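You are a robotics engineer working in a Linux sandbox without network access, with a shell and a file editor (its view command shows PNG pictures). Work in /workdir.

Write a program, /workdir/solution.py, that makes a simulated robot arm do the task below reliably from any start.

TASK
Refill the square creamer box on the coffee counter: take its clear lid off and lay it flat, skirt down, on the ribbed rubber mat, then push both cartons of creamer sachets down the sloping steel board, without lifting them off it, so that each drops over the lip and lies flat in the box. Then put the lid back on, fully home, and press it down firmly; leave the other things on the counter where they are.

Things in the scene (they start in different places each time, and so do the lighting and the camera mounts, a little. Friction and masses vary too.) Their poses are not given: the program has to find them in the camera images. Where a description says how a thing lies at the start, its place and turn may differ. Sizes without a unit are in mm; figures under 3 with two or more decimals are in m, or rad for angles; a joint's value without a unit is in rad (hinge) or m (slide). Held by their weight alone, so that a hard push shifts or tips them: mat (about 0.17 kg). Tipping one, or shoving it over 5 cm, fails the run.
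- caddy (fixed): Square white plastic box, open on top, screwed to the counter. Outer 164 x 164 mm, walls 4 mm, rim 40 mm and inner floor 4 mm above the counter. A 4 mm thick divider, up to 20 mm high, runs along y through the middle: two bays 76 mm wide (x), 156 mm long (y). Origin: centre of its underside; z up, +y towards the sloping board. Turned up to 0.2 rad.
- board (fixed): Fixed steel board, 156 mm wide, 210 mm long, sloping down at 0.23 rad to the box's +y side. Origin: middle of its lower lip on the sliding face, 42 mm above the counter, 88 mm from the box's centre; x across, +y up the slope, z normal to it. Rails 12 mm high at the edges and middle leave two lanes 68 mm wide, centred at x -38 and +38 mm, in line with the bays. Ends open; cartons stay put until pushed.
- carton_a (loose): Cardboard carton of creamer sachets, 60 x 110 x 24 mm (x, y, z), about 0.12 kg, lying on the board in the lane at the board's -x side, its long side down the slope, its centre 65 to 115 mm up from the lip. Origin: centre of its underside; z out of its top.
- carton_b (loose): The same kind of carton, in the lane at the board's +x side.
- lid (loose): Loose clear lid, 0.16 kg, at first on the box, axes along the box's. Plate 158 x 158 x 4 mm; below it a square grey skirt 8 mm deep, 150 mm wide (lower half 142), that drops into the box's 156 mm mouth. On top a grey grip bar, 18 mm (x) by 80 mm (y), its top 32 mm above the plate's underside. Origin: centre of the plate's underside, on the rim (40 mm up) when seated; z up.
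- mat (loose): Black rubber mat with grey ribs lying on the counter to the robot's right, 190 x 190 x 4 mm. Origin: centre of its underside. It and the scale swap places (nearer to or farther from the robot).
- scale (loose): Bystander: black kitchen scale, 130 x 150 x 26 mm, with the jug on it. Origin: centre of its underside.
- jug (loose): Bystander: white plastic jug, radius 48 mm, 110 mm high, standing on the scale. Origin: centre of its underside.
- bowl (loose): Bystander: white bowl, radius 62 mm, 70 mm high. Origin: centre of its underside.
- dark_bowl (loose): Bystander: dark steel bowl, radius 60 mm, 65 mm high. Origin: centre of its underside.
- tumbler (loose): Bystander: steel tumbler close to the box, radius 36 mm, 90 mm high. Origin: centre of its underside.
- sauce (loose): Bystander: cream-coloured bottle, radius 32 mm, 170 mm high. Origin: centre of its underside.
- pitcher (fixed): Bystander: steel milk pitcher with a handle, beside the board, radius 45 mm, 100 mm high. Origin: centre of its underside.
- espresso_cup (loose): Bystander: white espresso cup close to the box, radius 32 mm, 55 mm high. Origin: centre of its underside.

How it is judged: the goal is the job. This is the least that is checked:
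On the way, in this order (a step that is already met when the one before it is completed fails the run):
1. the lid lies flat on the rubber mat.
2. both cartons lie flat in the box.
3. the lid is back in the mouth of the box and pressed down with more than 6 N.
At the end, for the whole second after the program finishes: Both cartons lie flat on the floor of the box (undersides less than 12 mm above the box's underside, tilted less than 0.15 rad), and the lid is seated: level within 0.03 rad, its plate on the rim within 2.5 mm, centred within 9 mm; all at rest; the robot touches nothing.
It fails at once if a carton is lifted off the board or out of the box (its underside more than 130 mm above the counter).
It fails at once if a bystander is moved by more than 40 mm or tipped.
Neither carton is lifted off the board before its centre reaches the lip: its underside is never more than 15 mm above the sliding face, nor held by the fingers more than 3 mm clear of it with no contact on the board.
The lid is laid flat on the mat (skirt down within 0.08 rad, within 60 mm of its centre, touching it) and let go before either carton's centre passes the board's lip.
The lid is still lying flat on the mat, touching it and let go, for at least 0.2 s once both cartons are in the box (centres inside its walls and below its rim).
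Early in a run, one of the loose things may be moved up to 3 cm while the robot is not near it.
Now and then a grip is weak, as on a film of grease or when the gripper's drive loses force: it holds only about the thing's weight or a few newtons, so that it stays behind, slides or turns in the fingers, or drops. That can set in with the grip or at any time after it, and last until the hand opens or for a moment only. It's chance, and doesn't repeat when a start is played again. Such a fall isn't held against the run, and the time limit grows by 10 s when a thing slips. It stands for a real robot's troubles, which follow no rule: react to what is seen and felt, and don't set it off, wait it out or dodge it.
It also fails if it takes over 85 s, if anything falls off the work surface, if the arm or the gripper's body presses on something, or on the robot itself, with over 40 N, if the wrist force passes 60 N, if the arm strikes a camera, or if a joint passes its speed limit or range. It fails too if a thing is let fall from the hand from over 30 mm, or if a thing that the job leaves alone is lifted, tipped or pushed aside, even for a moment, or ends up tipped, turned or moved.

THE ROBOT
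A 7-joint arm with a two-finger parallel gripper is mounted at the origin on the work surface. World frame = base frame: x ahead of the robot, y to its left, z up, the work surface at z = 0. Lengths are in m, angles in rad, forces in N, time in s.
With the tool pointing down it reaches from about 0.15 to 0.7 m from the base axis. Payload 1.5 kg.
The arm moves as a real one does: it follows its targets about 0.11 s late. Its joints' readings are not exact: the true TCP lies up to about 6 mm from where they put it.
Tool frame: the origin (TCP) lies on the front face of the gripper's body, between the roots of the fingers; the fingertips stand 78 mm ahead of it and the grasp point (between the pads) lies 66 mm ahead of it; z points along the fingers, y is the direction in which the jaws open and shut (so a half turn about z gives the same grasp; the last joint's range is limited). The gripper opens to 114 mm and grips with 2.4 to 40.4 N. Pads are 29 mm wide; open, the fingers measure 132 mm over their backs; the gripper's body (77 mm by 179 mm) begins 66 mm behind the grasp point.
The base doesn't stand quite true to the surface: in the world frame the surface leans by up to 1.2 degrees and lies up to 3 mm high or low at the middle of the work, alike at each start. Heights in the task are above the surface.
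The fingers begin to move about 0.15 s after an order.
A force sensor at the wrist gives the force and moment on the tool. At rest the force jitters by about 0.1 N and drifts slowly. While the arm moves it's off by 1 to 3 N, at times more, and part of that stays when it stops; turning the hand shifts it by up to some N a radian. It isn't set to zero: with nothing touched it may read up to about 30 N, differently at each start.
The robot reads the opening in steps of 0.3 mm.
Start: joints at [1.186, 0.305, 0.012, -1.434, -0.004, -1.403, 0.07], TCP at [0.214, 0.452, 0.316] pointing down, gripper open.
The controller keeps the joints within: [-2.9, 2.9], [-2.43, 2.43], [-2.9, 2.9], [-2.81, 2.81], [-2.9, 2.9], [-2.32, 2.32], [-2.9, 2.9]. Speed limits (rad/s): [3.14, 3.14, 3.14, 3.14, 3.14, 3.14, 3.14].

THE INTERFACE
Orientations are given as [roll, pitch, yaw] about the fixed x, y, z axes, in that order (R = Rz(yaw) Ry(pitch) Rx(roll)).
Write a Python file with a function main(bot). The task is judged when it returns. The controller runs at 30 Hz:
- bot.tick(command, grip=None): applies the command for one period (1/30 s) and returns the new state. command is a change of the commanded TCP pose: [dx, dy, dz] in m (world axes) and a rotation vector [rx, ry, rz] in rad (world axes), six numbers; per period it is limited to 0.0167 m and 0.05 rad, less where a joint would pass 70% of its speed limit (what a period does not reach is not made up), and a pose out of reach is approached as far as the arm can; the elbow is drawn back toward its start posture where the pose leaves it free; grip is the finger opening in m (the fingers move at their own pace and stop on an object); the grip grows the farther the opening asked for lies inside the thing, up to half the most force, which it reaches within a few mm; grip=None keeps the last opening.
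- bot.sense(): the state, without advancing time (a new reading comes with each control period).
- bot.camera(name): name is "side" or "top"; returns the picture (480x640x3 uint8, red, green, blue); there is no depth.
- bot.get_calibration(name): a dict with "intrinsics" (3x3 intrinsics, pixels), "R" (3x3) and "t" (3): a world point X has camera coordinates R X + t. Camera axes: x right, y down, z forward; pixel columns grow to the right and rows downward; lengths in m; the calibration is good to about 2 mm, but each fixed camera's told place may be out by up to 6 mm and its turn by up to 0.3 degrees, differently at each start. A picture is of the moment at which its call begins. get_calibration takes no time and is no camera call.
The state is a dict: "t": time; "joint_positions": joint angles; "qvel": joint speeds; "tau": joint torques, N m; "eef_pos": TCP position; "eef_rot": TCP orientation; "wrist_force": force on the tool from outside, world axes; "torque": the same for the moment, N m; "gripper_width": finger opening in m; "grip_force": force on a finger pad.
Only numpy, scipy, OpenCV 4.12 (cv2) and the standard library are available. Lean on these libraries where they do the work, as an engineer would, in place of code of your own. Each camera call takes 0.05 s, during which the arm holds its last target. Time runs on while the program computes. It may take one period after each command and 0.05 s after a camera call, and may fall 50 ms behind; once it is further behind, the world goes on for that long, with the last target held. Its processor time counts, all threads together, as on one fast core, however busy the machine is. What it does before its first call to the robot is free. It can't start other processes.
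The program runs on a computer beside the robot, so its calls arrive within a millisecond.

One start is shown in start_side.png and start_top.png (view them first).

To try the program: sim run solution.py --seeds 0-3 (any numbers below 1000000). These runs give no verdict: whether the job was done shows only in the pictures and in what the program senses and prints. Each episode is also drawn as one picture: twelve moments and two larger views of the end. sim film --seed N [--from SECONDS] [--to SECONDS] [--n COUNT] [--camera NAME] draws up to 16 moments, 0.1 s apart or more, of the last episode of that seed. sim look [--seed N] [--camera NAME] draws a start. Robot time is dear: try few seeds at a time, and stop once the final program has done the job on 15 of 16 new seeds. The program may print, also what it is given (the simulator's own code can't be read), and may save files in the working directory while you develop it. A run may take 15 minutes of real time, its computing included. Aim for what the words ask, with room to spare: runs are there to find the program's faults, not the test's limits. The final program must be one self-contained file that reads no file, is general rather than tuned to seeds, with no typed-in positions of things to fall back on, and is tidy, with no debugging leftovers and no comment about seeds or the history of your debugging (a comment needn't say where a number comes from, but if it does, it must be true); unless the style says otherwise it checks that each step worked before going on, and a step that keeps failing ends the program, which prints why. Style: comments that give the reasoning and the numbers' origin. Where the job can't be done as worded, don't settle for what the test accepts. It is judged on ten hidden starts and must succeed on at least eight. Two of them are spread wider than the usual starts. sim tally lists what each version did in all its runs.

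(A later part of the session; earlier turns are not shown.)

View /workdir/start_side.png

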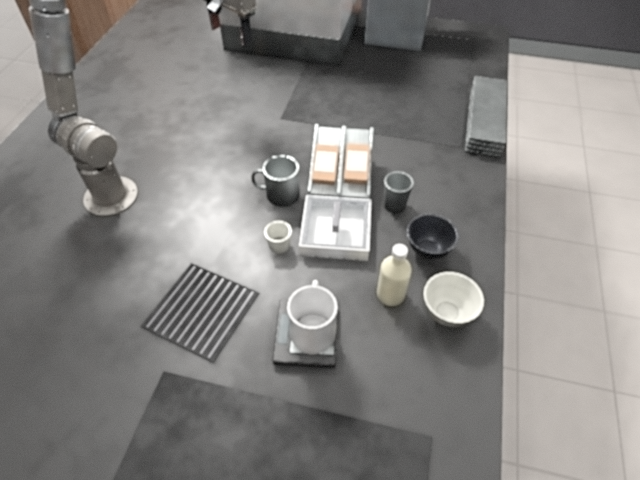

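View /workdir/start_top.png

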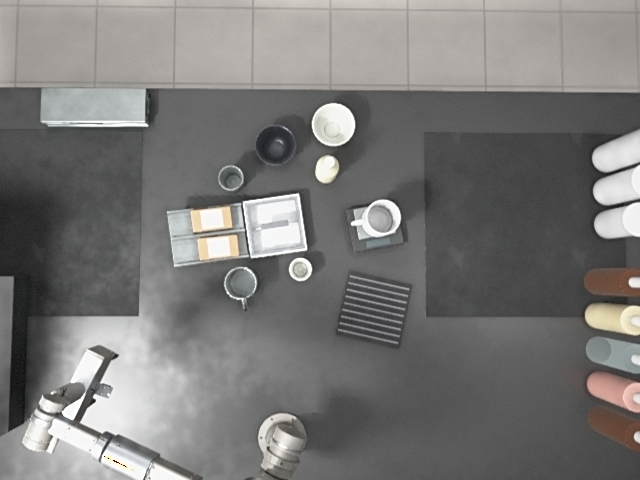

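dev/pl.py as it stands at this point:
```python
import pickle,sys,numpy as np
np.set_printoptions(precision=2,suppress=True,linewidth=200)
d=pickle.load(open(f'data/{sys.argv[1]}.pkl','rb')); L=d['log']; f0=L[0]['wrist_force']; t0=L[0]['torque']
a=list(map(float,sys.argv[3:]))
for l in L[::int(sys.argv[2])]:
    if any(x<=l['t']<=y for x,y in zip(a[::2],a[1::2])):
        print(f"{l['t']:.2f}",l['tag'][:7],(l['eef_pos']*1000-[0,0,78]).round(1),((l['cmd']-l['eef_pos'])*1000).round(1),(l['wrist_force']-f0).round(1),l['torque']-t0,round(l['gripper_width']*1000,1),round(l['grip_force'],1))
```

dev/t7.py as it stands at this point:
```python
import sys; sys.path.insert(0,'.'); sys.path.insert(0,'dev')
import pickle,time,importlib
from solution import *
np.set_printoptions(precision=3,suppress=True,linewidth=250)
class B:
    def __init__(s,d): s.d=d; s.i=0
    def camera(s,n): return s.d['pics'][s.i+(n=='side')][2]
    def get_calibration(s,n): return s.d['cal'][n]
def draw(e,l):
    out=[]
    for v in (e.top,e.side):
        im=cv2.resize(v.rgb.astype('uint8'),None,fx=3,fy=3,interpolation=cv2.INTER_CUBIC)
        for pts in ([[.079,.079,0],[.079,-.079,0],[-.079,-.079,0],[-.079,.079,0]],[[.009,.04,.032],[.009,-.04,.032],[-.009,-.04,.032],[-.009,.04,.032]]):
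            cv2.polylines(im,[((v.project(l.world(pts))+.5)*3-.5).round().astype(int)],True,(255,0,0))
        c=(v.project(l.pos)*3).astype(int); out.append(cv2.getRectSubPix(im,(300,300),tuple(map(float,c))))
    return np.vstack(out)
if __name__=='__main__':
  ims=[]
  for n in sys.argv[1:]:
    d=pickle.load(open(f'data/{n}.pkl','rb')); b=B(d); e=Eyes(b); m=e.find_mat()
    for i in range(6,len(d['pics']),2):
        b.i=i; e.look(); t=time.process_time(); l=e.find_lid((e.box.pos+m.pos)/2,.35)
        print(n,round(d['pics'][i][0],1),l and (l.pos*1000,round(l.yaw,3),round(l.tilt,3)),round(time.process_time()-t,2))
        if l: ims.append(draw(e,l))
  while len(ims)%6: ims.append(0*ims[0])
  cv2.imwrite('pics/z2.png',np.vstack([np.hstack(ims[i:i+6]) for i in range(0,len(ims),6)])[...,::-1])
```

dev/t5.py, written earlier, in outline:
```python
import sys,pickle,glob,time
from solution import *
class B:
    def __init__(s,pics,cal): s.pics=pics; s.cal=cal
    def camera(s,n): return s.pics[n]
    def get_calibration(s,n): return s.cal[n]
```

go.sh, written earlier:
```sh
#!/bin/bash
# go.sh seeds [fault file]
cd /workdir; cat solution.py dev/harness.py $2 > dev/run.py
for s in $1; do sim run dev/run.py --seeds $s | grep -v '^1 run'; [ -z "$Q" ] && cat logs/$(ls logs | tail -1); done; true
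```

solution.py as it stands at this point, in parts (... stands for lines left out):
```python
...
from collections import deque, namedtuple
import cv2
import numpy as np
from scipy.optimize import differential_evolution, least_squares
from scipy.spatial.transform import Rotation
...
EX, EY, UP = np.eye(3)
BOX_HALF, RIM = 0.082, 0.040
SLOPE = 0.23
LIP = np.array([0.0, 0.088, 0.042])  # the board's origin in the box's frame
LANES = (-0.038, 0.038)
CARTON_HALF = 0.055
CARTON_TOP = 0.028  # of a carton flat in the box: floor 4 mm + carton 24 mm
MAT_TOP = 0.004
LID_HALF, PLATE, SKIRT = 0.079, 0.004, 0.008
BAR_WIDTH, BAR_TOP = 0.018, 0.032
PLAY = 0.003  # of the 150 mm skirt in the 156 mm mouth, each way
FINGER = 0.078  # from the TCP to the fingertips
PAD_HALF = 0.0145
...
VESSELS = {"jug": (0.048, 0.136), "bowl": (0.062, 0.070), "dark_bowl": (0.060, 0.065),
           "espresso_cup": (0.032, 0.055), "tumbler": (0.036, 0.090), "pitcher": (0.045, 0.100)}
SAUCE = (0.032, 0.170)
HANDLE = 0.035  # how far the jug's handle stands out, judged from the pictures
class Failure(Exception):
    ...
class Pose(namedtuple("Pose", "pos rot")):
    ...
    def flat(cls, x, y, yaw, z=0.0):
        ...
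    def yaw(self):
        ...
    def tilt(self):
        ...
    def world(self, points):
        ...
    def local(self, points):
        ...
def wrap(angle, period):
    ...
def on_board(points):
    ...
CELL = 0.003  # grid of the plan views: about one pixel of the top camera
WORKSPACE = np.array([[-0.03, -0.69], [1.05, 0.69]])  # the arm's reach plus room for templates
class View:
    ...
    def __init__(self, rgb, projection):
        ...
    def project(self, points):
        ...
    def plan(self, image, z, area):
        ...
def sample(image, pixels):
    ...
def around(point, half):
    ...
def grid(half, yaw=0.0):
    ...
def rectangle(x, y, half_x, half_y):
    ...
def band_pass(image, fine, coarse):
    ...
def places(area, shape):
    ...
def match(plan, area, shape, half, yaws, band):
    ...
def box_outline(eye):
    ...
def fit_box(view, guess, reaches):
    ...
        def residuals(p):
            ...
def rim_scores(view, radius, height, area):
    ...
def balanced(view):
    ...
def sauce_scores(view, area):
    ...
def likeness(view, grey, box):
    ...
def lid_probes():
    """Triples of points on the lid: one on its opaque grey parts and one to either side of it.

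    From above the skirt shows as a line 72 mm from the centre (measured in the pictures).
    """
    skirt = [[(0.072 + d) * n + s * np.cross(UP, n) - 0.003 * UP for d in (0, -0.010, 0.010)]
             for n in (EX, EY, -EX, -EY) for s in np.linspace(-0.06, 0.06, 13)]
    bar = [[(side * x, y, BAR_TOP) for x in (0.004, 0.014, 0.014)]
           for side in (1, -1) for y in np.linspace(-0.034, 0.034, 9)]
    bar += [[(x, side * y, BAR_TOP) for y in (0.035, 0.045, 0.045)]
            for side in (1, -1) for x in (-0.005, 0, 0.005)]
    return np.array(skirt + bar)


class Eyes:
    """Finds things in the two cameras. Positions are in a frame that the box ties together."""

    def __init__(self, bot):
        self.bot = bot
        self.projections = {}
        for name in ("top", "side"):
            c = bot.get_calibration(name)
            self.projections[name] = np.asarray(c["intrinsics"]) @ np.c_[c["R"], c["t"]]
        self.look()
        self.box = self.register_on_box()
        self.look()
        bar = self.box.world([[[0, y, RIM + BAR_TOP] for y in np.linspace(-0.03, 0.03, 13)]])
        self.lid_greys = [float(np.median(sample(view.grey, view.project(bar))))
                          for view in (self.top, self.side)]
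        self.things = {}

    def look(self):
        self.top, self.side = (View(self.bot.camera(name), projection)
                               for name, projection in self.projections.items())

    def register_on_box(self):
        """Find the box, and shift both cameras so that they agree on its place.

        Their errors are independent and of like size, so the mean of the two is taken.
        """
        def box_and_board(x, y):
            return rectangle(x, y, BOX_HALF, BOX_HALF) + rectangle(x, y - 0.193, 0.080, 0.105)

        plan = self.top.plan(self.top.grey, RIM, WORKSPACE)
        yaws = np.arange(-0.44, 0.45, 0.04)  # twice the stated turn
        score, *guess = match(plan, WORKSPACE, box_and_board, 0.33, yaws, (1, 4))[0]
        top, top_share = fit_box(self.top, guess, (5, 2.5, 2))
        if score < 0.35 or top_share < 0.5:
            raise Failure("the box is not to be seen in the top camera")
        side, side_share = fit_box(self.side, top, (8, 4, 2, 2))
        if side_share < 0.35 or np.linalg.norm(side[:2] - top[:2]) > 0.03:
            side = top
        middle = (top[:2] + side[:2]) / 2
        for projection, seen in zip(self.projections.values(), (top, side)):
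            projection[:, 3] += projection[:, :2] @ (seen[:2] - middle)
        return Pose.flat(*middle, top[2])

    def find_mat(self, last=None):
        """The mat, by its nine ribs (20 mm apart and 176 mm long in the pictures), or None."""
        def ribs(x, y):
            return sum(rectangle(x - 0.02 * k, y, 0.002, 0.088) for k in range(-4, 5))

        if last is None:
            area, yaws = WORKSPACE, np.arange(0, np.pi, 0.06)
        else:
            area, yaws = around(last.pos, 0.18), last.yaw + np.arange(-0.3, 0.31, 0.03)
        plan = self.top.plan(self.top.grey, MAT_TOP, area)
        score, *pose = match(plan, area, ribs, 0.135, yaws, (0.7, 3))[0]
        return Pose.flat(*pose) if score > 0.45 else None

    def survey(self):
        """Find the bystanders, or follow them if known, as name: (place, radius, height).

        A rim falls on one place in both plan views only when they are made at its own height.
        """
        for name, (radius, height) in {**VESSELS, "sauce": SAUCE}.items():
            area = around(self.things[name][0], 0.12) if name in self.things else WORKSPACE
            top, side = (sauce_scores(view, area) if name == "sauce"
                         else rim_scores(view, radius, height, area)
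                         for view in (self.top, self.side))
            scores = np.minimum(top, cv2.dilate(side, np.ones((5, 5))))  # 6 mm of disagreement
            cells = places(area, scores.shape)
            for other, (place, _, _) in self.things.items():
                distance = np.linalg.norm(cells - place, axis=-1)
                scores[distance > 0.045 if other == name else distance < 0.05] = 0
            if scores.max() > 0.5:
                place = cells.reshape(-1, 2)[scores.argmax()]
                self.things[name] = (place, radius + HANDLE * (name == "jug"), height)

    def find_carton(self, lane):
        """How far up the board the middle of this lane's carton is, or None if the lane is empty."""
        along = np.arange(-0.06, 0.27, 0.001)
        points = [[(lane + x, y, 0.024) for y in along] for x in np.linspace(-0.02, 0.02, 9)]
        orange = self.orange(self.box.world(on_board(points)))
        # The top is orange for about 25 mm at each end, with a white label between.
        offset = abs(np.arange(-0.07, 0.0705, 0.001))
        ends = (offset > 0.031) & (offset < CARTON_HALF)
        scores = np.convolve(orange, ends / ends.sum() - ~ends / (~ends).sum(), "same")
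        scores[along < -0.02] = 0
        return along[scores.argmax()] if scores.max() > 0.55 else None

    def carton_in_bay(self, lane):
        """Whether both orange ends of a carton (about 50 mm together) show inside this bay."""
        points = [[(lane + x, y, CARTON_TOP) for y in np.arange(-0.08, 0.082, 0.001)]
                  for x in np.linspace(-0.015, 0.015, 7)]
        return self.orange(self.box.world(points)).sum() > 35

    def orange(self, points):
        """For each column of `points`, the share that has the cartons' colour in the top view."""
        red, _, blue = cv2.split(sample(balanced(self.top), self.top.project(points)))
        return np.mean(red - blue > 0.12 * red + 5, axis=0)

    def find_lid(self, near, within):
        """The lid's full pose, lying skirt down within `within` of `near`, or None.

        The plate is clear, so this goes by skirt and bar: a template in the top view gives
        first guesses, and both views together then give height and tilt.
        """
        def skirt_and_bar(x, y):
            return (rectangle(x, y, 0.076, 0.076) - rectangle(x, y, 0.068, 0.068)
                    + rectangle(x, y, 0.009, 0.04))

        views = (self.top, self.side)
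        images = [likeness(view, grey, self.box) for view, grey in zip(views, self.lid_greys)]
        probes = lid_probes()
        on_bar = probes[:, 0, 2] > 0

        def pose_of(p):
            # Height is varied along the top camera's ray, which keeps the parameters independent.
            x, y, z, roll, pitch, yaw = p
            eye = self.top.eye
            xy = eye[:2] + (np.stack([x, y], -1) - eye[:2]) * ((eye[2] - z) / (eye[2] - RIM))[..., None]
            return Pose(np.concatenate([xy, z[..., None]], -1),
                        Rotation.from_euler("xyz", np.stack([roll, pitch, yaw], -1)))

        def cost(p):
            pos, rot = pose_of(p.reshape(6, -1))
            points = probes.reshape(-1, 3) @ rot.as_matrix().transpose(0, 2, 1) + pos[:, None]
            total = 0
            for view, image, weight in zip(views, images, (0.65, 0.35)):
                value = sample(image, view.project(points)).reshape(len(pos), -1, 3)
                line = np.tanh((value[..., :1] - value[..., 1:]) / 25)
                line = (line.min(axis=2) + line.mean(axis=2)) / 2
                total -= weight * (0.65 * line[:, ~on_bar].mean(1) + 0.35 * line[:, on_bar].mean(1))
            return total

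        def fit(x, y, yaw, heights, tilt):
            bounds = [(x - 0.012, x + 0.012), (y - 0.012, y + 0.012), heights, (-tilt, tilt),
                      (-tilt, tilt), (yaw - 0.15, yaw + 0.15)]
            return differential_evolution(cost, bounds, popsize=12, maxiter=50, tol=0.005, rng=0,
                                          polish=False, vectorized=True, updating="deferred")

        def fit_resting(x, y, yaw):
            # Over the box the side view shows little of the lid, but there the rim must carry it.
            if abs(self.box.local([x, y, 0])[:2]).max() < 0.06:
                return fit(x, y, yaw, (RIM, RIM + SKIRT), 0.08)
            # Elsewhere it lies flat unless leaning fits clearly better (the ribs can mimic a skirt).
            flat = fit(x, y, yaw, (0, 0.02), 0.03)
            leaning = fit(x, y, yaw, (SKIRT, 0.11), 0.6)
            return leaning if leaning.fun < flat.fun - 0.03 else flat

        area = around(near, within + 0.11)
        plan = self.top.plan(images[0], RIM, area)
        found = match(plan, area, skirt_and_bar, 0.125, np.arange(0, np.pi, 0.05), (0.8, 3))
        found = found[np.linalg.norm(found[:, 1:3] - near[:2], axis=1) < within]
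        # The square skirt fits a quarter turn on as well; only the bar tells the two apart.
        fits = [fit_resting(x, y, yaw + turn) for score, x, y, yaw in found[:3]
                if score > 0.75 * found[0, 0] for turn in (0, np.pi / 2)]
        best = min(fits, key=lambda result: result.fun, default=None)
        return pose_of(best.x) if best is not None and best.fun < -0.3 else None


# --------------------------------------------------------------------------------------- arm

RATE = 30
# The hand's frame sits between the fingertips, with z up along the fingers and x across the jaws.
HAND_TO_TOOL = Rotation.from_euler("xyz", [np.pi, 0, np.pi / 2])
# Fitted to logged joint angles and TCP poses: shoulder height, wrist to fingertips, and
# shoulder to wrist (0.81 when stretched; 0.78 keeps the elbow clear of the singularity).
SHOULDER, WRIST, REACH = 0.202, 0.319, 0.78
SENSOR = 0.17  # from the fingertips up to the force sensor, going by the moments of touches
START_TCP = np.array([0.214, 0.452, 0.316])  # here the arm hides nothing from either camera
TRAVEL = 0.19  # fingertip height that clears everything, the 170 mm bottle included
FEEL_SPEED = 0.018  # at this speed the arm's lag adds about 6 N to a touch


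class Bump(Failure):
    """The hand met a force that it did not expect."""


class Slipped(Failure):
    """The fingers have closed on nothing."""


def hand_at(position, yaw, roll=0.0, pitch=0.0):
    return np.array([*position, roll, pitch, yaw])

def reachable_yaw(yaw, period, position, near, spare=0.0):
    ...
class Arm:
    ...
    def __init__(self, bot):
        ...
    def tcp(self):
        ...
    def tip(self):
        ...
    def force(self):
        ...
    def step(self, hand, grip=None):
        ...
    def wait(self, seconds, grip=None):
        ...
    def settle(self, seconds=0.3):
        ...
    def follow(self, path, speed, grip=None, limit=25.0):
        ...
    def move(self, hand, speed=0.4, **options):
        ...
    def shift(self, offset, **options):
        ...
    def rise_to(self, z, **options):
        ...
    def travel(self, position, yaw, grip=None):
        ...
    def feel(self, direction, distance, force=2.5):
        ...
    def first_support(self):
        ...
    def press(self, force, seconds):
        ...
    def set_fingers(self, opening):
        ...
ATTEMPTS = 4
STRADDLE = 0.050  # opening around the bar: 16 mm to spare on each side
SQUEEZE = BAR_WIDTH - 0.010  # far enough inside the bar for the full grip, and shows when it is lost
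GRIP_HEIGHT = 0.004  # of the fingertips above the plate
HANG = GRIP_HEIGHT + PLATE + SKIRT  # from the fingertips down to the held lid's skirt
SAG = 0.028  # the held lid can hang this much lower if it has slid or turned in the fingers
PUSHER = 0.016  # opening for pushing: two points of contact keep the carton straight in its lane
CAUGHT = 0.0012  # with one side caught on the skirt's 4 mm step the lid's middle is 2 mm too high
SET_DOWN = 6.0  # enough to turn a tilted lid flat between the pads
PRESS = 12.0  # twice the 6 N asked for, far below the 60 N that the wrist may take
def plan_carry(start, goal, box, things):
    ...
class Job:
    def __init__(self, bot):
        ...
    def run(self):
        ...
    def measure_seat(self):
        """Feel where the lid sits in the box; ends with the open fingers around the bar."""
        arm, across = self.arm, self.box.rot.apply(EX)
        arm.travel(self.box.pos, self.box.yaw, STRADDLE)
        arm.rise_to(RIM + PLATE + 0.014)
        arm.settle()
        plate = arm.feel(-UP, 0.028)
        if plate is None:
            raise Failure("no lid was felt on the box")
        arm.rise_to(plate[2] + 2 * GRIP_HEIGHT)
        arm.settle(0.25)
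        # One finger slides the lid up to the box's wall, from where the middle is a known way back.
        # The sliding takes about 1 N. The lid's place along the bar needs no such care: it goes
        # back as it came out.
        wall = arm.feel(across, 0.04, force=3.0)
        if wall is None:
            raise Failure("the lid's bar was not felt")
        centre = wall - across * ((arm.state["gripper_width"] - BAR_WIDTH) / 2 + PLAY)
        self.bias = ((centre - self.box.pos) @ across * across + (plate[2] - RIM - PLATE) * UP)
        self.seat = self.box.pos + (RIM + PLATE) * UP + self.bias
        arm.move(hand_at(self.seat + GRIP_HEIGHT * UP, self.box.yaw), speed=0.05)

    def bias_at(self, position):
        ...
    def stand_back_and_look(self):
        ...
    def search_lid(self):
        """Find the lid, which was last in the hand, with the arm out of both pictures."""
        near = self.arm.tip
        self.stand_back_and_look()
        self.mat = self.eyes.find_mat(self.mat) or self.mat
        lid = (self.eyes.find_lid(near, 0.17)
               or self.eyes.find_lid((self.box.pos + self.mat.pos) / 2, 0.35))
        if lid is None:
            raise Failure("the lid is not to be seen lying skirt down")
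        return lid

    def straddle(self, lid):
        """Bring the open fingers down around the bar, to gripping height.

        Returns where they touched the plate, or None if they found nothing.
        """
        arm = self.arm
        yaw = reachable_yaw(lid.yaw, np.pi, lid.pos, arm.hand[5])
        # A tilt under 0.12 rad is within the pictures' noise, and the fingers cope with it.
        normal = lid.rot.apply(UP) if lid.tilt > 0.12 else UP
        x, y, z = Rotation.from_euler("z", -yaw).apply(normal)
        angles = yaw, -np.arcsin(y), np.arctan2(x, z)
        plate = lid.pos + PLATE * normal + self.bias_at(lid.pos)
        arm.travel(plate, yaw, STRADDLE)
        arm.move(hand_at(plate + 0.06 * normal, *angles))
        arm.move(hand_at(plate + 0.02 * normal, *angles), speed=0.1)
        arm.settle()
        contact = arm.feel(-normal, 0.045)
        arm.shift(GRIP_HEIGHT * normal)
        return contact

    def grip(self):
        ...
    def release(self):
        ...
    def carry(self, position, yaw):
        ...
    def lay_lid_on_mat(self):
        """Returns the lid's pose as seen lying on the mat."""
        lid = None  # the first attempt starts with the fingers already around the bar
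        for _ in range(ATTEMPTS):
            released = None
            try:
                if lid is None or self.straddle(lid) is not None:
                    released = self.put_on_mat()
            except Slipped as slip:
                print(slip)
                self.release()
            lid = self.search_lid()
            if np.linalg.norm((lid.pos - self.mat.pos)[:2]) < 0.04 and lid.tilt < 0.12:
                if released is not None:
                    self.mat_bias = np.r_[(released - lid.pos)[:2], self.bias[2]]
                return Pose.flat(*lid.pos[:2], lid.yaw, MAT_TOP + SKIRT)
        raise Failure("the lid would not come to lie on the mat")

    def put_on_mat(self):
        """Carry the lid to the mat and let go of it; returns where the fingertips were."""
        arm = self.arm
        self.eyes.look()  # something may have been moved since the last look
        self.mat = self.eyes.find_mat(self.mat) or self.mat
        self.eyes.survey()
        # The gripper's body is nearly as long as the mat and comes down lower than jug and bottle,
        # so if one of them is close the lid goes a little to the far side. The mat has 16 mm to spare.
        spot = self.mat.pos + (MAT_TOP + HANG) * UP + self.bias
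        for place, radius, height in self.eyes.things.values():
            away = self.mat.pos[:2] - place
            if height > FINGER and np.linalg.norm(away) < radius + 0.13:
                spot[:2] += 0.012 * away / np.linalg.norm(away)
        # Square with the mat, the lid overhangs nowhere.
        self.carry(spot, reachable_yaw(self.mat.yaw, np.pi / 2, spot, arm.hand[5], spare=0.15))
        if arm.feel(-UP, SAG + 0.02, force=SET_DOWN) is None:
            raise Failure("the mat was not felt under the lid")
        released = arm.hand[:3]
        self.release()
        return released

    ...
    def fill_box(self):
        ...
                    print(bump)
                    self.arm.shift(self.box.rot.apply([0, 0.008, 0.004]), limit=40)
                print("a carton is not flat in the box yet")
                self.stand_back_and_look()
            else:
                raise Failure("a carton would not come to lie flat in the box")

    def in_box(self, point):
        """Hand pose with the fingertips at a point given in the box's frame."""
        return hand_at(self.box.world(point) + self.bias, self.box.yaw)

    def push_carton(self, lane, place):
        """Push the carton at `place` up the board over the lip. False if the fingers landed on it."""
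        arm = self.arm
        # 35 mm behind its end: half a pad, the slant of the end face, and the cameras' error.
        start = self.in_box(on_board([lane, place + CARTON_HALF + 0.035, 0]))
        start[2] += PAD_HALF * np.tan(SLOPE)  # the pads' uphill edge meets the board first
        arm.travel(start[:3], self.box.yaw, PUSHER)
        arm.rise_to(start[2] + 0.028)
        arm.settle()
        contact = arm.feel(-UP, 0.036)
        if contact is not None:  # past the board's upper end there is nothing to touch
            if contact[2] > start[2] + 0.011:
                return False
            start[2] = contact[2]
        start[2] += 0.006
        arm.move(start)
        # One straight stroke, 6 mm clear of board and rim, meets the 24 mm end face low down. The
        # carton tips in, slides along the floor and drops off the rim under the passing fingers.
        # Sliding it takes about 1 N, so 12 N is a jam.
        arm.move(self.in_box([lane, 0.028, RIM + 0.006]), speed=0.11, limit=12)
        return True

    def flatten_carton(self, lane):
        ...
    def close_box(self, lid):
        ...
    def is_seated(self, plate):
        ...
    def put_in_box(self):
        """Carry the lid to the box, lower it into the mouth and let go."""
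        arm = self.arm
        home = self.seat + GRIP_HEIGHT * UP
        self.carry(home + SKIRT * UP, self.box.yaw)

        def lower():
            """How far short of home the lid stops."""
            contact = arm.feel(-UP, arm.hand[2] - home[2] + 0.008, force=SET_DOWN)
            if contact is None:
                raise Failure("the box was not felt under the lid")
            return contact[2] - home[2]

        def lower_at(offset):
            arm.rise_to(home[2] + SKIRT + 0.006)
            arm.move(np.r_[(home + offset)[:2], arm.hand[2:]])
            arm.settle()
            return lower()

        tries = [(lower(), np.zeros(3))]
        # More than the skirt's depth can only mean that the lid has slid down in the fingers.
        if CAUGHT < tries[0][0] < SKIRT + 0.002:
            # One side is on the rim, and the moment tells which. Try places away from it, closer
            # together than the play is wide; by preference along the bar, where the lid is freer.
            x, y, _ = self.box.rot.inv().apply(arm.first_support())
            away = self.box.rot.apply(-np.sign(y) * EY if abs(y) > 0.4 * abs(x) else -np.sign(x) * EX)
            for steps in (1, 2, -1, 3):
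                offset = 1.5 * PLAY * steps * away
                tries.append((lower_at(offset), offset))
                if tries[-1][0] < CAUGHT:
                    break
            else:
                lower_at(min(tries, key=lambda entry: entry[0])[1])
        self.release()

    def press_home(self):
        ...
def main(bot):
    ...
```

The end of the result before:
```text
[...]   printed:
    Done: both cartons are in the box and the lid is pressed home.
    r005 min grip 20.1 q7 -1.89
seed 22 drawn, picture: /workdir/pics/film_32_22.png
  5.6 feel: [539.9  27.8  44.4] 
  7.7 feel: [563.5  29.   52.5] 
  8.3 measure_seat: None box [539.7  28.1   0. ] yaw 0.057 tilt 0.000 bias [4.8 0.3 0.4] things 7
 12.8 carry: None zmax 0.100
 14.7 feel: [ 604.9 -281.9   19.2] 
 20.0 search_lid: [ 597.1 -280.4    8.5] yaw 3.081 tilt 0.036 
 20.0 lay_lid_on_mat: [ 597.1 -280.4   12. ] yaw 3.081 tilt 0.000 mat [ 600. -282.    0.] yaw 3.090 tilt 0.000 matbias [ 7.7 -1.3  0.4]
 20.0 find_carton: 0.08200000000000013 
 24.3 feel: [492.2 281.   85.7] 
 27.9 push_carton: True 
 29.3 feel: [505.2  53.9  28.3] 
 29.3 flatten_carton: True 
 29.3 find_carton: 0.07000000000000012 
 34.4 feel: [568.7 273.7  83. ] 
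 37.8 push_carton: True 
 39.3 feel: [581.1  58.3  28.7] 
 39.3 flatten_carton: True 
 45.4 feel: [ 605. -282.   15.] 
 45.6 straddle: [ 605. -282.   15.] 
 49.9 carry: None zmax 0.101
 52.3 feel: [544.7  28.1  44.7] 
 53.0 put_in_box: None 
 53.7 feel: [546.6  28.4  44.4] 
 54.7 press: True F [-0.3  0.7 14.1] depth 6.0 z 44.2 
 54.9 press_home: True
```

```bash
cd /workdir; python3 - <<'E'
exec(open('dev/ed.py').read())
rep("flat = fit(x, y, yaw, (0, 0.02), 0.03)","flat = fit(x, y, yaw, (-0.006, 0.02), 0.03)")
rep('''        plate = lid.pos + PLATE * normal + self.bias_at(lid.pos)
''','''        plate = np.r_[lid.pos[:2], max(lid.pos[2], SKIRT)] + PLATE * normal + self.bias_at(lid.pos)
''')
rep("plate + 0.02 * normal","plate + 0.022 * normal")
rep("arm.feel(-normal, 0.045)","arm.feel(-normal, 0.05)")
save()
E
cat > dev/mkf.sh <<'E'
#!/bin/bash
# mkf.sh "[(grip number, seconds after, duration, opening),...]"
cat > /workdir/dev/fault.py <<F
PLAN=$1
def FAULT(p,grip):
    h=p.job.arm.holding
    if h and p.held==0: p.ngrip+=1
    p.held=p.held+1 if h else 0
    for n,t,d,w in PLAN:
        if h and n==p.ngrip:
            if t*30<=p.held<(t+d)*30: return w
            if 0<=p.held-(t+d)*30<1: return SQUEEZE
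    return grip
F
E
chmod +x dev/mkf.sh
dev/mkf.sh "[(1,1.7,.35,.024)]"; dev/go.sh 23 dev/fault.py
dev/mkf.sh "[(2,2.5,.35,.024)]"; dev/go.sh 24 dev/fault.py
dev/mkf.sh "[(1,0.03,1.0,.024),(3,3.6,.35,.024)]"; dev/go.sh 25 dev/fault.py
```

```text
seed 23: ran (72.64 s, 2.01 s of it while the program computed)
  peaks (forces smoothed over 0.04 s; joint_speed as a share of its limit): {'wrist_N': 14.32, 'joint_speed': 0.46}
  printed:
    the lid slipped out of the fingers
    Done: both cartons are in the box and the lid is pressed home.
    r006 min grip 0.0 q7 -2.35
seed 23 drawn, picture: /workdir/pics/film_33_23.png
  5.8 feel: [615.4  18.1  44.5] 
  7.7 feel: [635.4  14.5  52.6] 
  8.4 measure_seat: None box [615.1  18.3   0. ] yaw -0.162 tilt 0.000 bias [ 1.6 -0.3  0.5] things 7
 16.7 search_lid: [ 575.9 -184.6    6.5] yaw 3.115 tilt 0.017 
 22.7 feel: [ 577.8 -185.1   13.5] 
 22.9 straddle: [ 577.8 -185.1   13.5] 
 26.7 carry: None zmax 0.104
 28.6 feel: [ 508.8 -343.2   18.3] 
 33.9 search_lid: [ 500.6 -340.5    4.9] yaw 0.253 tilt 0.020 
 33.9 lay_lid_on_mat: [ 500.6 -340.5   12. ] yaw 0.253 tilt 0.000 mat [ 507. -342.    0.] yaw 0.270 tilt 0.000 matbias [ 8.  -1.8  0.5]
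 33.9 find_carton: 0.08800000000000013 
 38.5 feel: [621.7 281.8  86.8] 
 42.2 push_carton: True 
 43.7 feel: [584.   51.1  28.6] 
 43.7 flatten_carton: True 
 43.7 find_carton: 0.09900000000000014 
 48.8 feel: [698.9 280.6  89.7] 
 52.6 push_carton: True 
 54.0 feel: [659.   39.1  28.9] 
 54.0 flatten_carton: True 
 60.3 feel: [ 508.8 -342.5   14.4] 
 60.5 straddle: [ 508.8 -342.5   14.4] 
 65.3 carry: None zmax 0.103
 67.5 feel: [617.1  17.6  49. ] 
 68.1 put_in_box: None 
 69.0 feel: [618.2  17.9  46.7] 
 70.2 press: True F [-0.9  0.9 14.4] depth 7.7 z 44.3 
 70.5 press_home: True 
seed 24: ran (68.02 s, 2.05 s of it while the program computed)
  peaks (forces smoothed over 0.04 s; joint_speed as a share of its limit): {'wrist_N': 14.85, 'joint_speed': 0.42}
  printed:
    the lid slipped out of the fingers
    Done: both cartons are in the box and the lid is pressed home.
    r007 min grip 0.0 q7 -1.68
seed 24 drawn, picture: /workdir/pics/film_34_24.png
  5.4 feel: [599.3  89.8  45. ] 
  7.5 feel: [622.1  89.4  53.1] 
  8.1 measure_seat: None box [599.1  90.    0. ] yaw 0.003 tilt 0.000 bias [4. 0. 1.] things 7
 12.5 carry: None zmax 0.102
 14.4 feel: [ 571.1 -228.1   19.1] 
 19.4 search_lid: [ 565.7 -226.3    7.2] yaw 2.898 tilt 0.014 
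 19.4 lay_lid_on_mat: [ 565.7 -226.3   12. ] yaw 2.898 tilt 0.000 mat [ 567. -228.    0.] yaw 2.910 tilt 0.000 matbias [ 5.3 -1.7  1. ]
 19.4 find_carton: 0.06500000000000011 
 23.8 feel: [564.5 328.6  82.6] 
 27.1 push_carton: True 
 28.6 feel: [565.3 117.3  29. ] 
 28.6 flatten_carton: True 
 28.6 find_carton: 0.08100000000000013 
 33.6 feel: [640.7 343.9  86.6] 
 37.2 push_carton: True 
 38.6 feel: [641.2 117.8  29.4] 
 38.6 flatten_carton: True 
 44.9 feel: [ 571.3 -228.2   15. ] 
 45.1 straddle: [ 571.3 -228.2   15. ] 
 53.2 search_lid: [601.5  75.3  42.4] yaw 0.018 tilt 0.064 
 58.4 feel: [605.9  75.   49.9] 
 58.5 straddle: [605.9  75.   49.9] 
 60.8 carry: None zmax 0.100
 63.0 feel: [604.7  89.   49.1] 
 63.7 put_in_box: None 
 64.6 feel: [604.1  90.1  45. ] 
 65.5 press: True F [-1.5  0.6 14.7] depth 5.8 z 44.8 
 65.8 press_home: True 
seed 25: stopped at 85.00 s: out of time (85.0 s, 2.91 s of it while the program computed)
  peaks (forces smoothed over 0.04 s; joint_speed as a share of its limit): {'wrist_N': 12.59, 'joint_speed': 0.48}
  printed:
    the lid slipped out of the fingers
    the lid slipped out of the fingers
    r008 min grip 0.0 q7 -2.28
seed 25 drawn, picture: /workdir/pics/film_35_25.png
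  5.9 feel: [433.7  17.6  43.8] 
  7.9 feel: [456.3  16.2  51.9] 
  8.6 measure_seat: None box [433.4  17.8   0. ] yaw -0.052 tilt 0.000 bias [ 4.  -0.2 -0.2] things 7
 14.6 search_lid: [433.9  16.8  40.8] yaw 3.079 tilt 0.043 
 19.7 feel: [438.2  16.4  43.9] 
 19.9 straddle: [438.2  16.4  43.9] 
 26.1 carry: None zmax 0.134
 28.0 feel: [ 634.1 -360.5   18.9] 
 33.5 search_lid: [ 626.6 -357.7    7.7] yaw 0.275 tilt 0.037 
 33.5 lay_lid_on_mat: [ 626.6 -357.7   12. ] yaw 0.275 tilt 0.000 mat [ 633. -369.    0.] yaw 0.240 tilt 0.000 matbias [ 7.4 -2.5 -0.2]
 33.5 find_carton: 0.10400000000000015 
 37.6 feel: [414.  295.9  90.7] 
 41.5 push_carton: True 
 43.0 feel: [401.1  47.2  27.9] 
 43.0 flatten_carton: True 
 43.0 find_carton: 0.10400000000000015 
 48.0 feel: [489.9 292.   90.8] 
 51.9 push_carton: True 
 53.4 feel: [477.   43.4  28.1] 
 53.4 flatten_carton: True 
 59.7 feel: [ 634.1 -360.3   14.8] 
 59.9 straddle: [ 634.1 -360.3   14.8] 
 68.8 search_lid: [440.8  28.   47.1] yaw 0.161 tilt 0.045 
 73.5 feel: [445.2  27.5  57.2] 
 73.7 straddle: [445.2  27.5  57.2] 
 76.1 carry: None zmax 0.101
 78.1 feel: [438.3  17.8  50.8] 
 78.1 first_support: [ -29.2  -62.6 -170. ] 
 79.7 feel: [438.9  21.7  50.8] 
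 81.3 feel: [439.2  25.4  52.8] 
 82.9 feel: [438.1  14.1  52.6] 
 84.5 feel: [442.   27.1  57.1]
```

```bash
cd /workdir; python3 dev/pl.py r006 2 67.3 70.3; OMP_NUM_THREADS=1 python3 dev/t7.py r006 r007 >/dev/null
```

View /workdir/pics/film_35_25.png

```text
67.34 carry [617.1  17.8  50.9] [-0.4  0.2 -3. ] [-0.6  0.3  2.6] [ 0.07 -0.02 -0.18] 17.8 20.2
67.41 carry [617.1  17.7  49.9] [-0.3  0.3 -3.2] [-0.3  0.   2.8] [ 0.05 -0.01 -0.18] 17.8 20.2
67.47 carry [617.   17.7  49. ] [-0.3  0.3 -3.5] [-0.9  0.8  5.8] [ 0.09  0.06 -0.19] 17.8 20.2
67.54 carry [617.   17.7  48.9] [-0.3  0.3  0.1] [-1.8  0.6  7.9] [ 0.11  0.19 -0.17] 17.8 20.2
67.61 carry [617.   17.7  49. ] [-0.3  0.3  4. ] [-0.6  0.5  5.1] [ 0.04 -0.05 -0.18] 17.8 20.2
67.67 carry [617.   17.7  49. ] [-0.2  0.3  4. ] [1.2 0.1 0.5] [ 0.01 -0.09 -0.18] 18.3 0.0
67.74 carry [615.3  17.7  48.6] [1.4 0.3 4.3] [ 0.2  0.2 -0.1] [ 0.04  0.01 -0.18] 23.3 0.0
67.81 carry [614.5  17.6  48.5] [2.2 0.5 4.5] [ 0.1 -0.2 -0.8] [ 0.02  0.   -0.17] 30.1 0.0
67.88 carry [614.8  17.6  48.9] [1.9 0.4 4.1] [ 0.2 -0.  -0.2] [ 0.01 -0.01 -0.18] 37.6 0.0
67.94 carry [615.7  17.7  49.2] [1.1 0.3 3.8] [ 0.2 -0.  -0.4] [ 0.03  0.   -0.18] 44.9 0.0
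68.01 carry [616.6  17.8  50. ] [0.2 0.3 2.9] [-0.1 -0.1 -0.1] [ 0.02 -0.04 -0.18] 48.7 0.0
68.08 carry [616.6  17.8  51. ] [0.1 0.3 2. ] [ 0.1 -0.  -0.2] [ 0.01 -0.   -0.18] 49.7 0.0
68.14 carry [616.8  17.8  51.7] [-0.   0.3  1.3] [-0.1  0.  -0. ] [ 0.02 -0.   -0.18] 49.9 0.0
68.21 press_h [616.9  17.8  52.2] [-0.1  0.2  0.7] [-0.1  0.1 -0.4] [ 0.02 -0.02 -0.18] 49.9 0.0
68.28 press_h [616.9  17.8  52.6] [-0.2  0.2  0.3] [-0.1  0.1 -0.3] [ 0.01  0.   -0.19] 49.9 0.0
68.34 press_h [617.   17.8  52.9] [-0.2  0.2  0.1] [-0.2  0.2 -0.2] [ 0.02 -0.01 -0.18] 49.9 0.0
68.41 press_h [617.   17.8  53.1] [-0.3  0.2 -0.7] [-0.2  0.2 -0.1] [ 0.02 -0.01 -0.18] 49.9 0.0
68.47 press_h [617.   17.8  53. ] [-0.2  0.2 -1.8] [-0.1  0.2 -0.4] [ 0.01  0.   -0.18] 49.9 0.0
68.54 press_h [617.4  17.8  53. ] [-0.7  0.2 -3. ] [-0.  -0.  -0.3] [ 0.02  0.   -0.18] 49.9 0.0
68.61 press_h [618.1  17.9  53. ] [-1.4  0.2 -4.3] [-0.1 -0.2 -0.2] [ 0.02 -0.   -0.18] 49.9 0.0
68.67 press_h [618.7  17.9  53. ] [-2.   0.1 -5.4] [ 0.2 -0.1 -0.3] [ 0.02  0.   -0.18] 49.9 0.0
68.74 press_h [619.1  17.9  52.5] [-2.4  0.1 -6.1] [ 0.1 -0.2  0.3] [ 0.03 -0.02 -0.16] 49.9 0.0
68.81 press_h [618.7  17.9  51.1] [-1.9  0.1 -5.9] [-0.5  0.   0.3] [ 0.03  0.01 -0.18] 49.9 0.0
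68.88 press_h [618.2  17.9  49. ] [-1.5  0.1 -5. ] [0.3 0.2 0.1] [ 0.03  0.01 -0.17] 49.9 0.0
68.94 press_h [617.9  17.9  46.9] [-1.1  0.2 -4.1] [0.1 0.3 1.2] [ 0.03  0.01 -0.18] 49.9 0.9
69.01 press_h [617.9  17.9  46.6] [-1.1  0.1 -5. ] [-0.2  1.   7.2] [ 0.1   0.03 -0.18] 49.9 3.6
69.08 press_h [617.9  17.9  46.6] [-1.1  0.1 -0.4] [-0.1  0.8  6.8] [ 0.06  0.01 -0.2 ] 49.9 3.4
69.14 press_h [617.9  17.9  46.6] [-1.1  0.1 -1.4] [0.1 0.7 6.8] [ 0.06 -0.02 -0.2 ] 49.9 3.3
69.21 press_h [617.9  17.9  46.6] [-1.1  0.1 -2.4] [0.1 0.6 6.6] [ 0.05 -0.02 -0.2 ] 49.9 3.3
69.28 press_h [617.9  17.9  46.6] [-1.1  0.1 -3.4] [-0.2  0.7  6.7] [ 0.05  0.03 -0.2 ] 49.9 3.4
69.34 press_h [617.9  17.9  46.6] [-1.1  0.1 -4.4] [-0.2  0.6  6.9] [ 0.06  0.02 -0.2 ] 49.9 3.4
69.41 press_h [617.9  17.9  46.6] [-1.2  0.1 -5.3] [-0.1  0.7  8.3] [ 0.08  0.03 -0.2 ] 49.9 4.1
69.47 press_h [618.2  17.8  46. ] [-1.5  0.2 -5.8] [-1.   0.4  7.5] [ 0.03 -0.06 -0.17] 49.9 3.3
69.54 press_h [619.4  18.   44.5] [-2.6  0.1 -5.3] [0.6 0.2 7. ] [ 0.09  0.02 -0.18] 49.9 2.7
69.61 press_h [619.4  18.   44.4] [-2.6  0.1 -6.2] [-0.3  0.3  9.3] [ 0.14  0.01 -0.18] 49.9 4.6
69.67 press_h [619.4  18.   44.4] [-2.6  0.1 -7. ] [-0.2  0.6 11.7] [ 0.2   0.02 -0.18] 49.9 5.9
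69.74 press_h [619.4  18.   44.4] [-2.6  0.  -7.4] [-0.5  0.8 12.3] [ 0.24  0.02 -0.18] 49.9 6.3
69.81 press_h [619.4  18.   44.4] [-2.6  0.1 -7.7] [-0.5  0.8 12.8] [ 0.25  0.01 -0.18] 49.9 6.6
69.88 press_h [619.4  18.   44.4] [-2.6  0.1 -7.9] [-0.8  1.  13.5] [ 0.25  0.08 -0.19] 49.9 6.8
69.94 press_h [619.4  18.   44.3] [-2.6  0.1 -8. ] [-1.  1. 14.] [ 0.26  0.12 -0.18] 49.9 7.1
70.01 press_h [619.4  18.   44.3] [-2.6  0.1 -7.9] [-1.   1.  14.1] [ 0.27  0.12 -0.17] 49.9 7.1
70.08 press_h [619.4  18.   44.3] [-2.6  0.1 -7.9] [-1.1  1.  14.1] [ 0.27  0.12 -0.19] 49.9 7.1
70.14 press_h [619.4  18.   44.3] [-2.6  0.  -7.8] [-1.   0.9 14.1] [ 0.28  0.12 -0.18] 49.9 7.1
70.21 press_h [619.4  18.   44.3] [-2.6  0.1 -7.7] [-1.1  1.  14.1] [ 0.27  0.12 -0.18] 49.9 7.1
70.28 press_h [619.4  18.   44.3] [-2.6  0.  -6.3] [-1.1  0.8 14.2] [ 0.24  0.13 -0.19] 49.9 7.1
```

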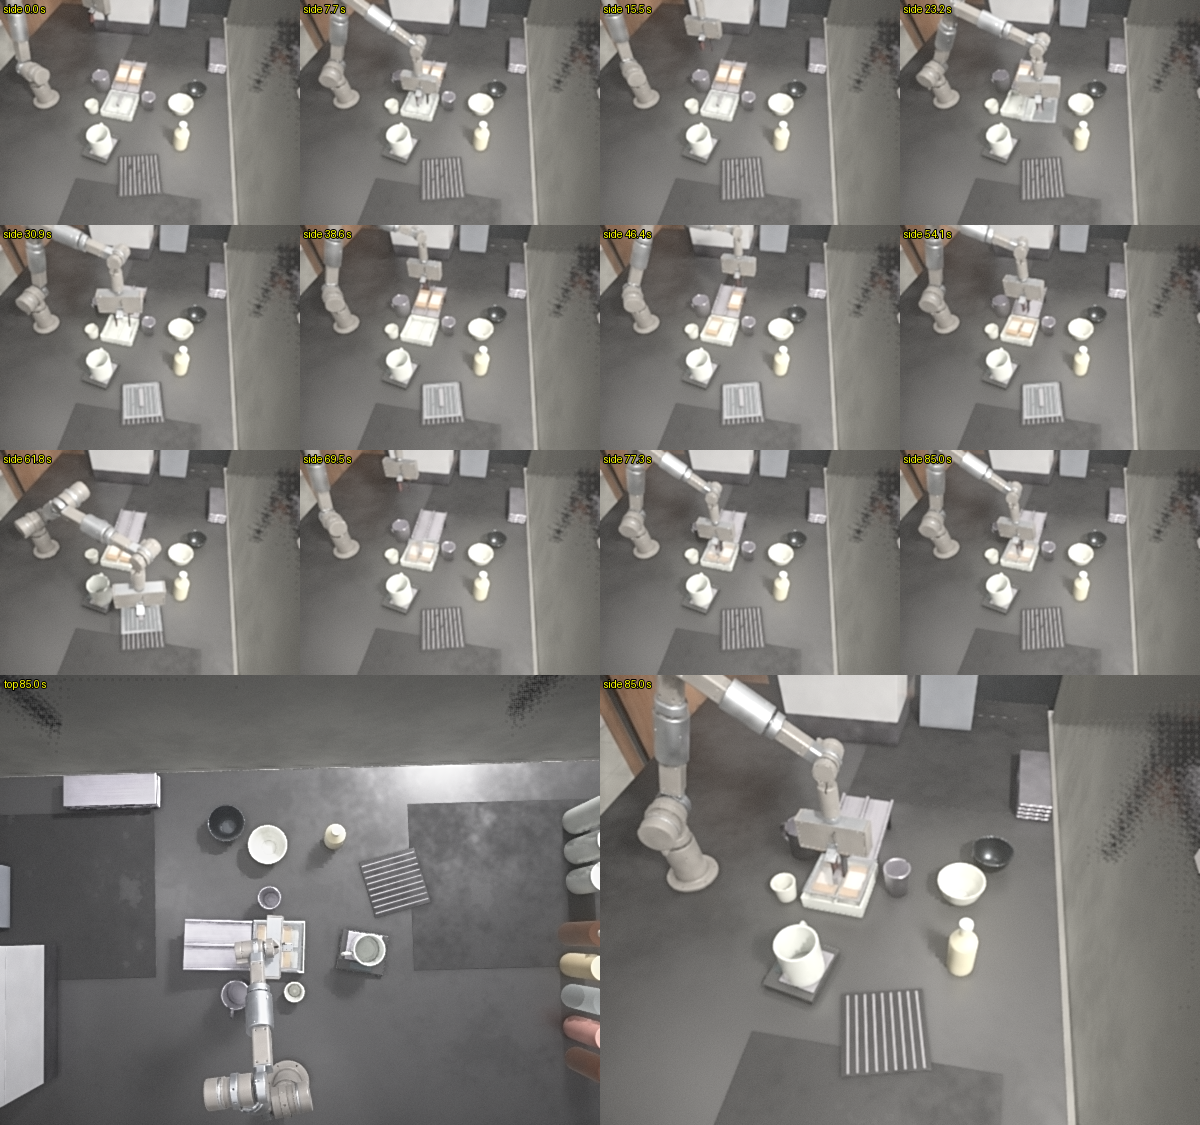

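```bash
cd /workdir; cat > dev/t8.py <<'E'
import sys; sys.path.insert(0,'dev')
from t5 import *
for f in sorted(glob.glob('data/g*.pkl')):
    d=pickle.load(open(f,'rb'))
    e=Eyes(B({c:d[c][0] for c in('top','side')},{c:d[c+'_cal'] for c in('top','side')})); m=e.find_mat(); e.survey()
    L={k:(e.box.local(np.r_[v[0],0])[:2]*1000).round() for k,v in e.things.items()}
    yaw=reachable_yaw(m.yaw,np.pi/2,m.pos,e.box.yaw,.15)
    p=plan_carry(hand_at(e.box.pos+.048*UP,e.box.yaw),hand_at(m.pos+.02*UP,yaw),e.box,e.things)
    print(f[5:8],*[f'{k[:3]} {L.get(k)}' for k in('sauce','jug','tumbler','pitcher')],'| mat-jug',round(1000*np.linalg.norm(m.pos[:2]-e.things['jug'][0])),'mat-sauce',round(1000*np.linalg.norm(m.pos[:2]-e.things['sauce'][0])),'z',p[0,2].round(3))
E
python3 dev/t8.py
```

```text
g00 sau [ 116. -159.] jug [  -7. -264.] tum [145.  83.] pit [-144.  103.] | mat-jug 297 mat-sauce 423 z 0.144
g01 sau [ 343. -180.] jug [ 245. -288.] tum [149. 119.] pit [-152.  120.] | mat-jug 333 mat-sauce 469 z 0.099
g02 sau [ 283. -130.] jug [ 220. -260.] tum [155.  85.] pit [-147.  107.] | mat-jug 227 mat-sauce 314 z 0.099
g03 sau [ 258. -159.] jug [ -34. -392.] tum [145.  53.] pit [-151.  130.] | mat-jug 222 mat-sauce 152 z 0.099
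g04 sau [181. -83.] jug [-267. -320.] tum [145.  52.] pit [-138.  107.] | mat-jug 280 mat-sauce 235 z 0.099
g05 sau [165. -89.] jug [-288. -201.] tum [158.  52.] pit [-149.  127.] | mat-jug 227 mat-sauce 297 z 0.099
g06 sau [ 239. -162.] jug [ 131. -296.] tum [150.  68.] pit [-142.   94.] | mat-jug 314 mat-sauce 457 z 0.099
g07 sau [ 358. -104.] jug [ 192. -270.] tum [135.  89.] pit [-153.  103.] | mat-jug 236 mat-sauce 469 z 0.099
g08 sau [ 218. -131.] jug [ 113. -230.] tum [141.  38.] pit [-148.  101.] | mat-jug 266 mat-sauce 392 z 0.144
g09 sau [189. -11.] jug [-162. -159.] tum [147.  64.] pit [-158.  128.] | mat-jug 206 mat-sauce 318 z 0.18
g10 sau [224. -99.] jug [-242. -211.] tum [144.  53.] pit [-147.   97.] | mat-jug 270 mat-sauce 261 z 0.099
g11 sau [ 152. -189.] jug [-231. -189.] tum [148.  50.] pit [-142.  133.] | mat-jug 236 mat-sauce 305 z 0.099
g12 sau [ 214. -198.] jug [-181. -486.] tum [140.  43.] pit [-148.  138.] | mat-jug 243 mat-sauce 246 z 0.109
g13 sau [ 374. -234.] jug [ 263. -428.] tum [151.  73.] pit [-148.  110.] | mat-jug 215 mat-sauce 403 z 0.099
g14 sau [315. -70.] jug [ 262. -245.] tum [139.  59.] pit [-155.  130.] | mat-jug 322 mat-sauce 428 z 0.099
g15 sau [ 220. -166.] jug [ 120. -341.] tum [146.  46.] pit [-147.  123.] | mat-jug 322 mat-sauce 491 z 0.109
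g16 sau [ 207. -151.] jug [-110. -280.] tum [140.  92.] pit [-150.  112.] | mat-jug 187 mat-sauce 254 z 0.18
g17 sau [132. -60.] jug [ -85. -216.] tum [146. 114.] pit [-157.   95.] | mat-jug 252 mat-sauce 503 z 0.18
g18 sau [277. -65.] jug [ 172. -162.] tum [148.  77.] pit [-144.  114.] | mat-jug 316 mat-sauce 451 z 0.099
g19 sau [ 227. -202.] jug [ -64. -428.] tum [153.  59.] pit None | mat-jug 200 mat-sauce 169 z 0.144
```

```bash
cd /workdir; python3 - <<'E'
exec(open('dev/ed.py').read())
rep("arm, across = self.arm, self.box.rot.apply(EX)","arm, across = self.arm, self.box.rot.apply(-EX)  # away from the bottle, which may be close")
between("        tries = [(lower()","        self.release()",'''        height = lower()
        # More than the skirt's depth can only mean that the lid has slid down in the fingers.
        if CAUGHT < height < SKIRT + 0.002:
            # One side is on the rim, and the moment tells which. Step away from it, by less than the
            # play is wide; by preference along the bar, since across it the fingers centre the lid.
            x, y, _ = self.box.rot.inv().apply(arm.first_support())
            away = -np.sign(y) * EY if abs(y) > 0.4 * abs(x) else -np.sign(x) * EX
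            step = 1.5 * PLAY * self.box.rot.apply(away)
            for count in range(1, 4):
                before, height = height, lower_at(count * step)
                if height > before + CAUGHT:
                    lower_at((count - 1) * step)
                # No gain means that it is home already and only hangs low in the fingers.
                if height < CAUGHT or height > before - CAUGHT:
                    break
''')
rep('raise Failure("the box was not felt under the lid")','raise Slipped("no lid was felt to come down on the box")')
rep('raise Failure("the mat was not felt under the lid")','raise Slipped("no lid was felt to come down on the mat")')
rep('"""The fingers have closed on nothing."""','"""The lid is not in the fingers."""')
rep('''        self.mat = self.eyes.find_mat(self.mat) or self.mat
        lid = (self''','''        lid = (self''')
rep('''            if np.linalg.norm((lid.pos - self.mat.pos)[:2]) < 0.04 and''','''            # The mat is taken from the last look before the lid covered it; the job allows 60 mm.
            if np.linalg.norm((lid.pos - self.mat.pos)[:2]) < 0.035 and''')
between("    def in_box(","    def push_carton",'''    def in_box(self, point):
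        """A point given in the box's frame, in the arm's frame."""
        return self.box.world(point) + self.bias

''')
between("        arm.travel(start[:3]","        # One straight",'''        # Across the +x lane the gripper's long body would reach out to where the bottle may stand.
        yaw = self.box.yaw - (np.pi / 2 if lane > 0 else 0)
        arm.travel(start, yaw, PUSHER)
        arm.rise_to(start[2] + 0.028)
        arm.settle()
        contact = arm.feel(-UP, 0.036)
        if contact is not None:  # past the board's upper end there is nothing to touch
            if contact[2] > start[2] + 0.011:
                return False
            start[2] = max(contact[2], start[2] - 0.002)
        arm.move(hand_at(start + 0.006 * UP, yaw))
''')
rep("arm.move(self.in_box([lane, 0.028, RIM + 0.006]), speed","arm.move(hand_at(self.in_box([lane, 0.028, RIM + 0.006]), yaw), speed")
save()
E
dev/mkf.sh "[(2,3.0,.35,.024)]"; dev/go.sh 26 dev/fault.py
dev/mkf.sh "[(1,1.35,.35,.024)]"; dev/go.sh 27 dev/fault.py
dev/mkf.sh "[(1,1.2,1.0,.0179),(2,1.5,1.0,.0178)]"; dev/go.sh 28 dev/fault.py
```

```text
seed 26: ran (63.9 s, 1.9 s of it while the program computed)
  peaks (forces smoothed over 0.04 s; joint_speed as a share of its limit): {'wrist_N': 16.84, 'joint_speed': 0.52}
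  printed:
    the lid slipped out of the fingers
    Done: both cartons are in the box and the lid is pressed home.
    r009 min grip 0.0 q7 -1.9
seed 26 drawn, picture: /workdir/pics/film_36_26.png
  5.4 feel: [511.6  78.3  44.5] 
  6.8 feel: [498.8  76.9  53.3] 
  7.5 measure_seat: None box [511.3  78.5   0. ] yaw 0.082 tilt 0.000 bias [6.4 0.5 0.5] things 7
 11.7 carry: None zmax 0.103
 13.6 feel: [ 510.6 -206.8   18.7] 
 18.4 search_lid: [ 501.4 -205.2   11.3] yaw 3.107 tilt 0.015 
 18.4 lay_lid_on_mat: [ 501.4 -205.2   12. ] yaw 3.107 tilt 0.000 mat [ 504. -207.    0.] yaw 3.120 tilt 0.000 matbias [ 9.  -1.3  0.5]
 18.4 find_carton: 0.09100000000000014 
 22.6 feel: [458.5 339.1  87.8] 
 26.3 push_carton: True 
 27.8 feel: [477.7 103.6  28.5] 
 27.8 flatten_carton: True 
 27.8 find_carton: 0.10700000000000015 
 33.7 feel: [533.  360.8  92.3] 
 37.6 push_carton: True 
 39.1 feel: [553.5 109.8  28.9] 
 39.1 flatten_carton: True 
 45.9 feel: [ 510.6 -206.7   14.9] 
 46.1 straddle: [ 510.6 -206.7   14.9] 
 50.2 carry: None zmax 0.100
 54.4 search_lid: [511.1  77.6  40. ] yaw 0.074 tilt 0.090 
 59.5 feel: [517.7  77.9  44.6] 
 59.7 straddle: [517.7  77.9  44.6] 
 60.5 feel: [520.   78.4  44.6] 
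 61.5 press: True F [-1.1  0.6 15.6] depth 5.5 z 44.4 
 61.7 press_home: True 
seed 27: ran (76.15 s, 1.95 s of it while the program computed)
  peaks (forces smoothed over 0.04 s; joint_speed as a share of its limit): {'wrist_N': 15.66, 'joint_speed': 0.46}
  printed:
    the lid slipped out of the fingers
    Done: both cartons are in the box and the lid is pressed home.
    r010 min grip 0.0 q7 -2.27
seed 27 drawn, picture: /workdir/pics/film_37_27.png
  5.8 feel: [ 534.7 -114.1   43.3] 
  7.5 feel: [ 516.7 -112.5   52.1] 
  8.2 measure_seat: None box [ 534.4 -113.9    0. ] yaw -0.071 tilt 0.000 bias [ 1.2 -0.1 -0.7] things 7
 16.5 search_lid: [ 589.6 -241.    28.5] yaw 0.023 tilt 0.213 
 22.6 feel: [ 591.1 -242.8   34.2] 
 22.8 straddle: [ 591.1 -242.8   34.2] 
 26.2 carry: None zmax 0.102
 27.9 feel: [ 642.9 -369.5   21.9] 
 33.6 search_lid: [ 638.1 -368.7   11. ] yaw 0.271 tilt 0.027 
 33.6 lay_lid_on_mat: [ 638.1 -368.7   12. ] yaw 0.271 tilt 0.000 mat [ 642. -369.    0.] yaw 0.270 tilt 0.000 matbias [ 5.1 -0.4 -0.7]
 33.6 find_carton: 0.10900000000000015 
 38.0 feel: [517.9 169.6  90. ] 
 42.0 push_carton: True 
 43.5 feel: [499.9 -83.6  27.4] 
 43.5 flatten_carton: True 
 43.5 find_carton: 0.07700000000000012 
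 49.5 feel: [591.5 133.1  83.3] 
 53.0 push_carton: True 
 54.4 feel: [575.7 -89.   27.8] 
 54.4 flatten_carton: True 
 61.8 feel: [ 643.4 -369.3   14.9] 
 62.0 straddle: [ 643.4 -369.3   14.9] 
 66.1 carry: None zmax 0.102
 68.1 feel: [ 535.9 -116.4   50.9] 
 68.1 first_support: [  51.2   61.  -170. ] 
 69.6 feel: [ 536.3 -117.5   54.2] 
 71.2 feel: [ 536.9 -114.9   50.8] 
 71.8 put_in_box: None 
 72.9 feel: [ 536.1 -114.3   43.6] 
 73.7 press: True F [-4.2  1.3 15.4] depth 3.9 z 43.3 
 73.9 press_home: True 
seed 28: ran (59.45 s, 1.45 s of it while the program computed)
  peaks (forces smoothed over 0.04 s; joint_speed as a share of its limit): {'wrist_N': 14.58, 'joint_speed': 0.5}
  printed:
    Done: both cartons are in the box and the lid is pressed home.
    r011 min grip 3.5 q7 -2.11
seed 28 drawn, picture: /workdir/pics/film_38_28.png
  5.6 feel: [617.   10.5  44.5] 
  7.2 feel: [601.4  13.3  53.2] 
  7.9 measure_seat: None box [616.8  10.8   0. ] yaw -0.183 tilt 0.000 bias [ 3.3 -0.6  0.5] things 7
 12.6 carry: None zmax 0.103
 14.5 feel: [ 518.8 -325.8   18.6] 
 19.7 search_lid: [ 514.4 -323.2   14.4] yaw 0.032 tilt 0.015 
 19.7 lay_lid_on_mat: [ 514.4 -323.2   12. ] yaw 0.032 tilt 0.000 mat [ 504. -321.    0.] yaw 0.060 tilt 0.000 matbias [ 4.2 -2.4  0.5]
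 19.7 find_carton: 0.06700000000000012 
 24.3 feel: [626.9 253.7  82.8] 
 27.6 push_carton: True 
 29.1 feel: [588.1  43.9  28.6] 
 29.1 flatten_carton: True 
 29.1 find_carton: 0.09100000000000014 
 35.1 feel: [706.1 263.   89.5] 
 38.8 push_carton: True 
 40.2 feel: [662.8  30.6  28.9] 
 40.2 flatten_carton: True 
 47.5 feel: [ 518.8 -325.8   14.5] 
 47.7 straddle: [ 518.8 -325.8   14.5] 
 52.2 carry: None zmax 0.103
 54.5 feel: [620.3   9.9  48.5] 
 55.1 put_in_box: None 
 56.0 feel: [621.2  10.1  44.6] 
 57.0 press: True F [-1.9  0.6 14.6] depth 6.5 z 44.4 
 57.2 press_home: True
```

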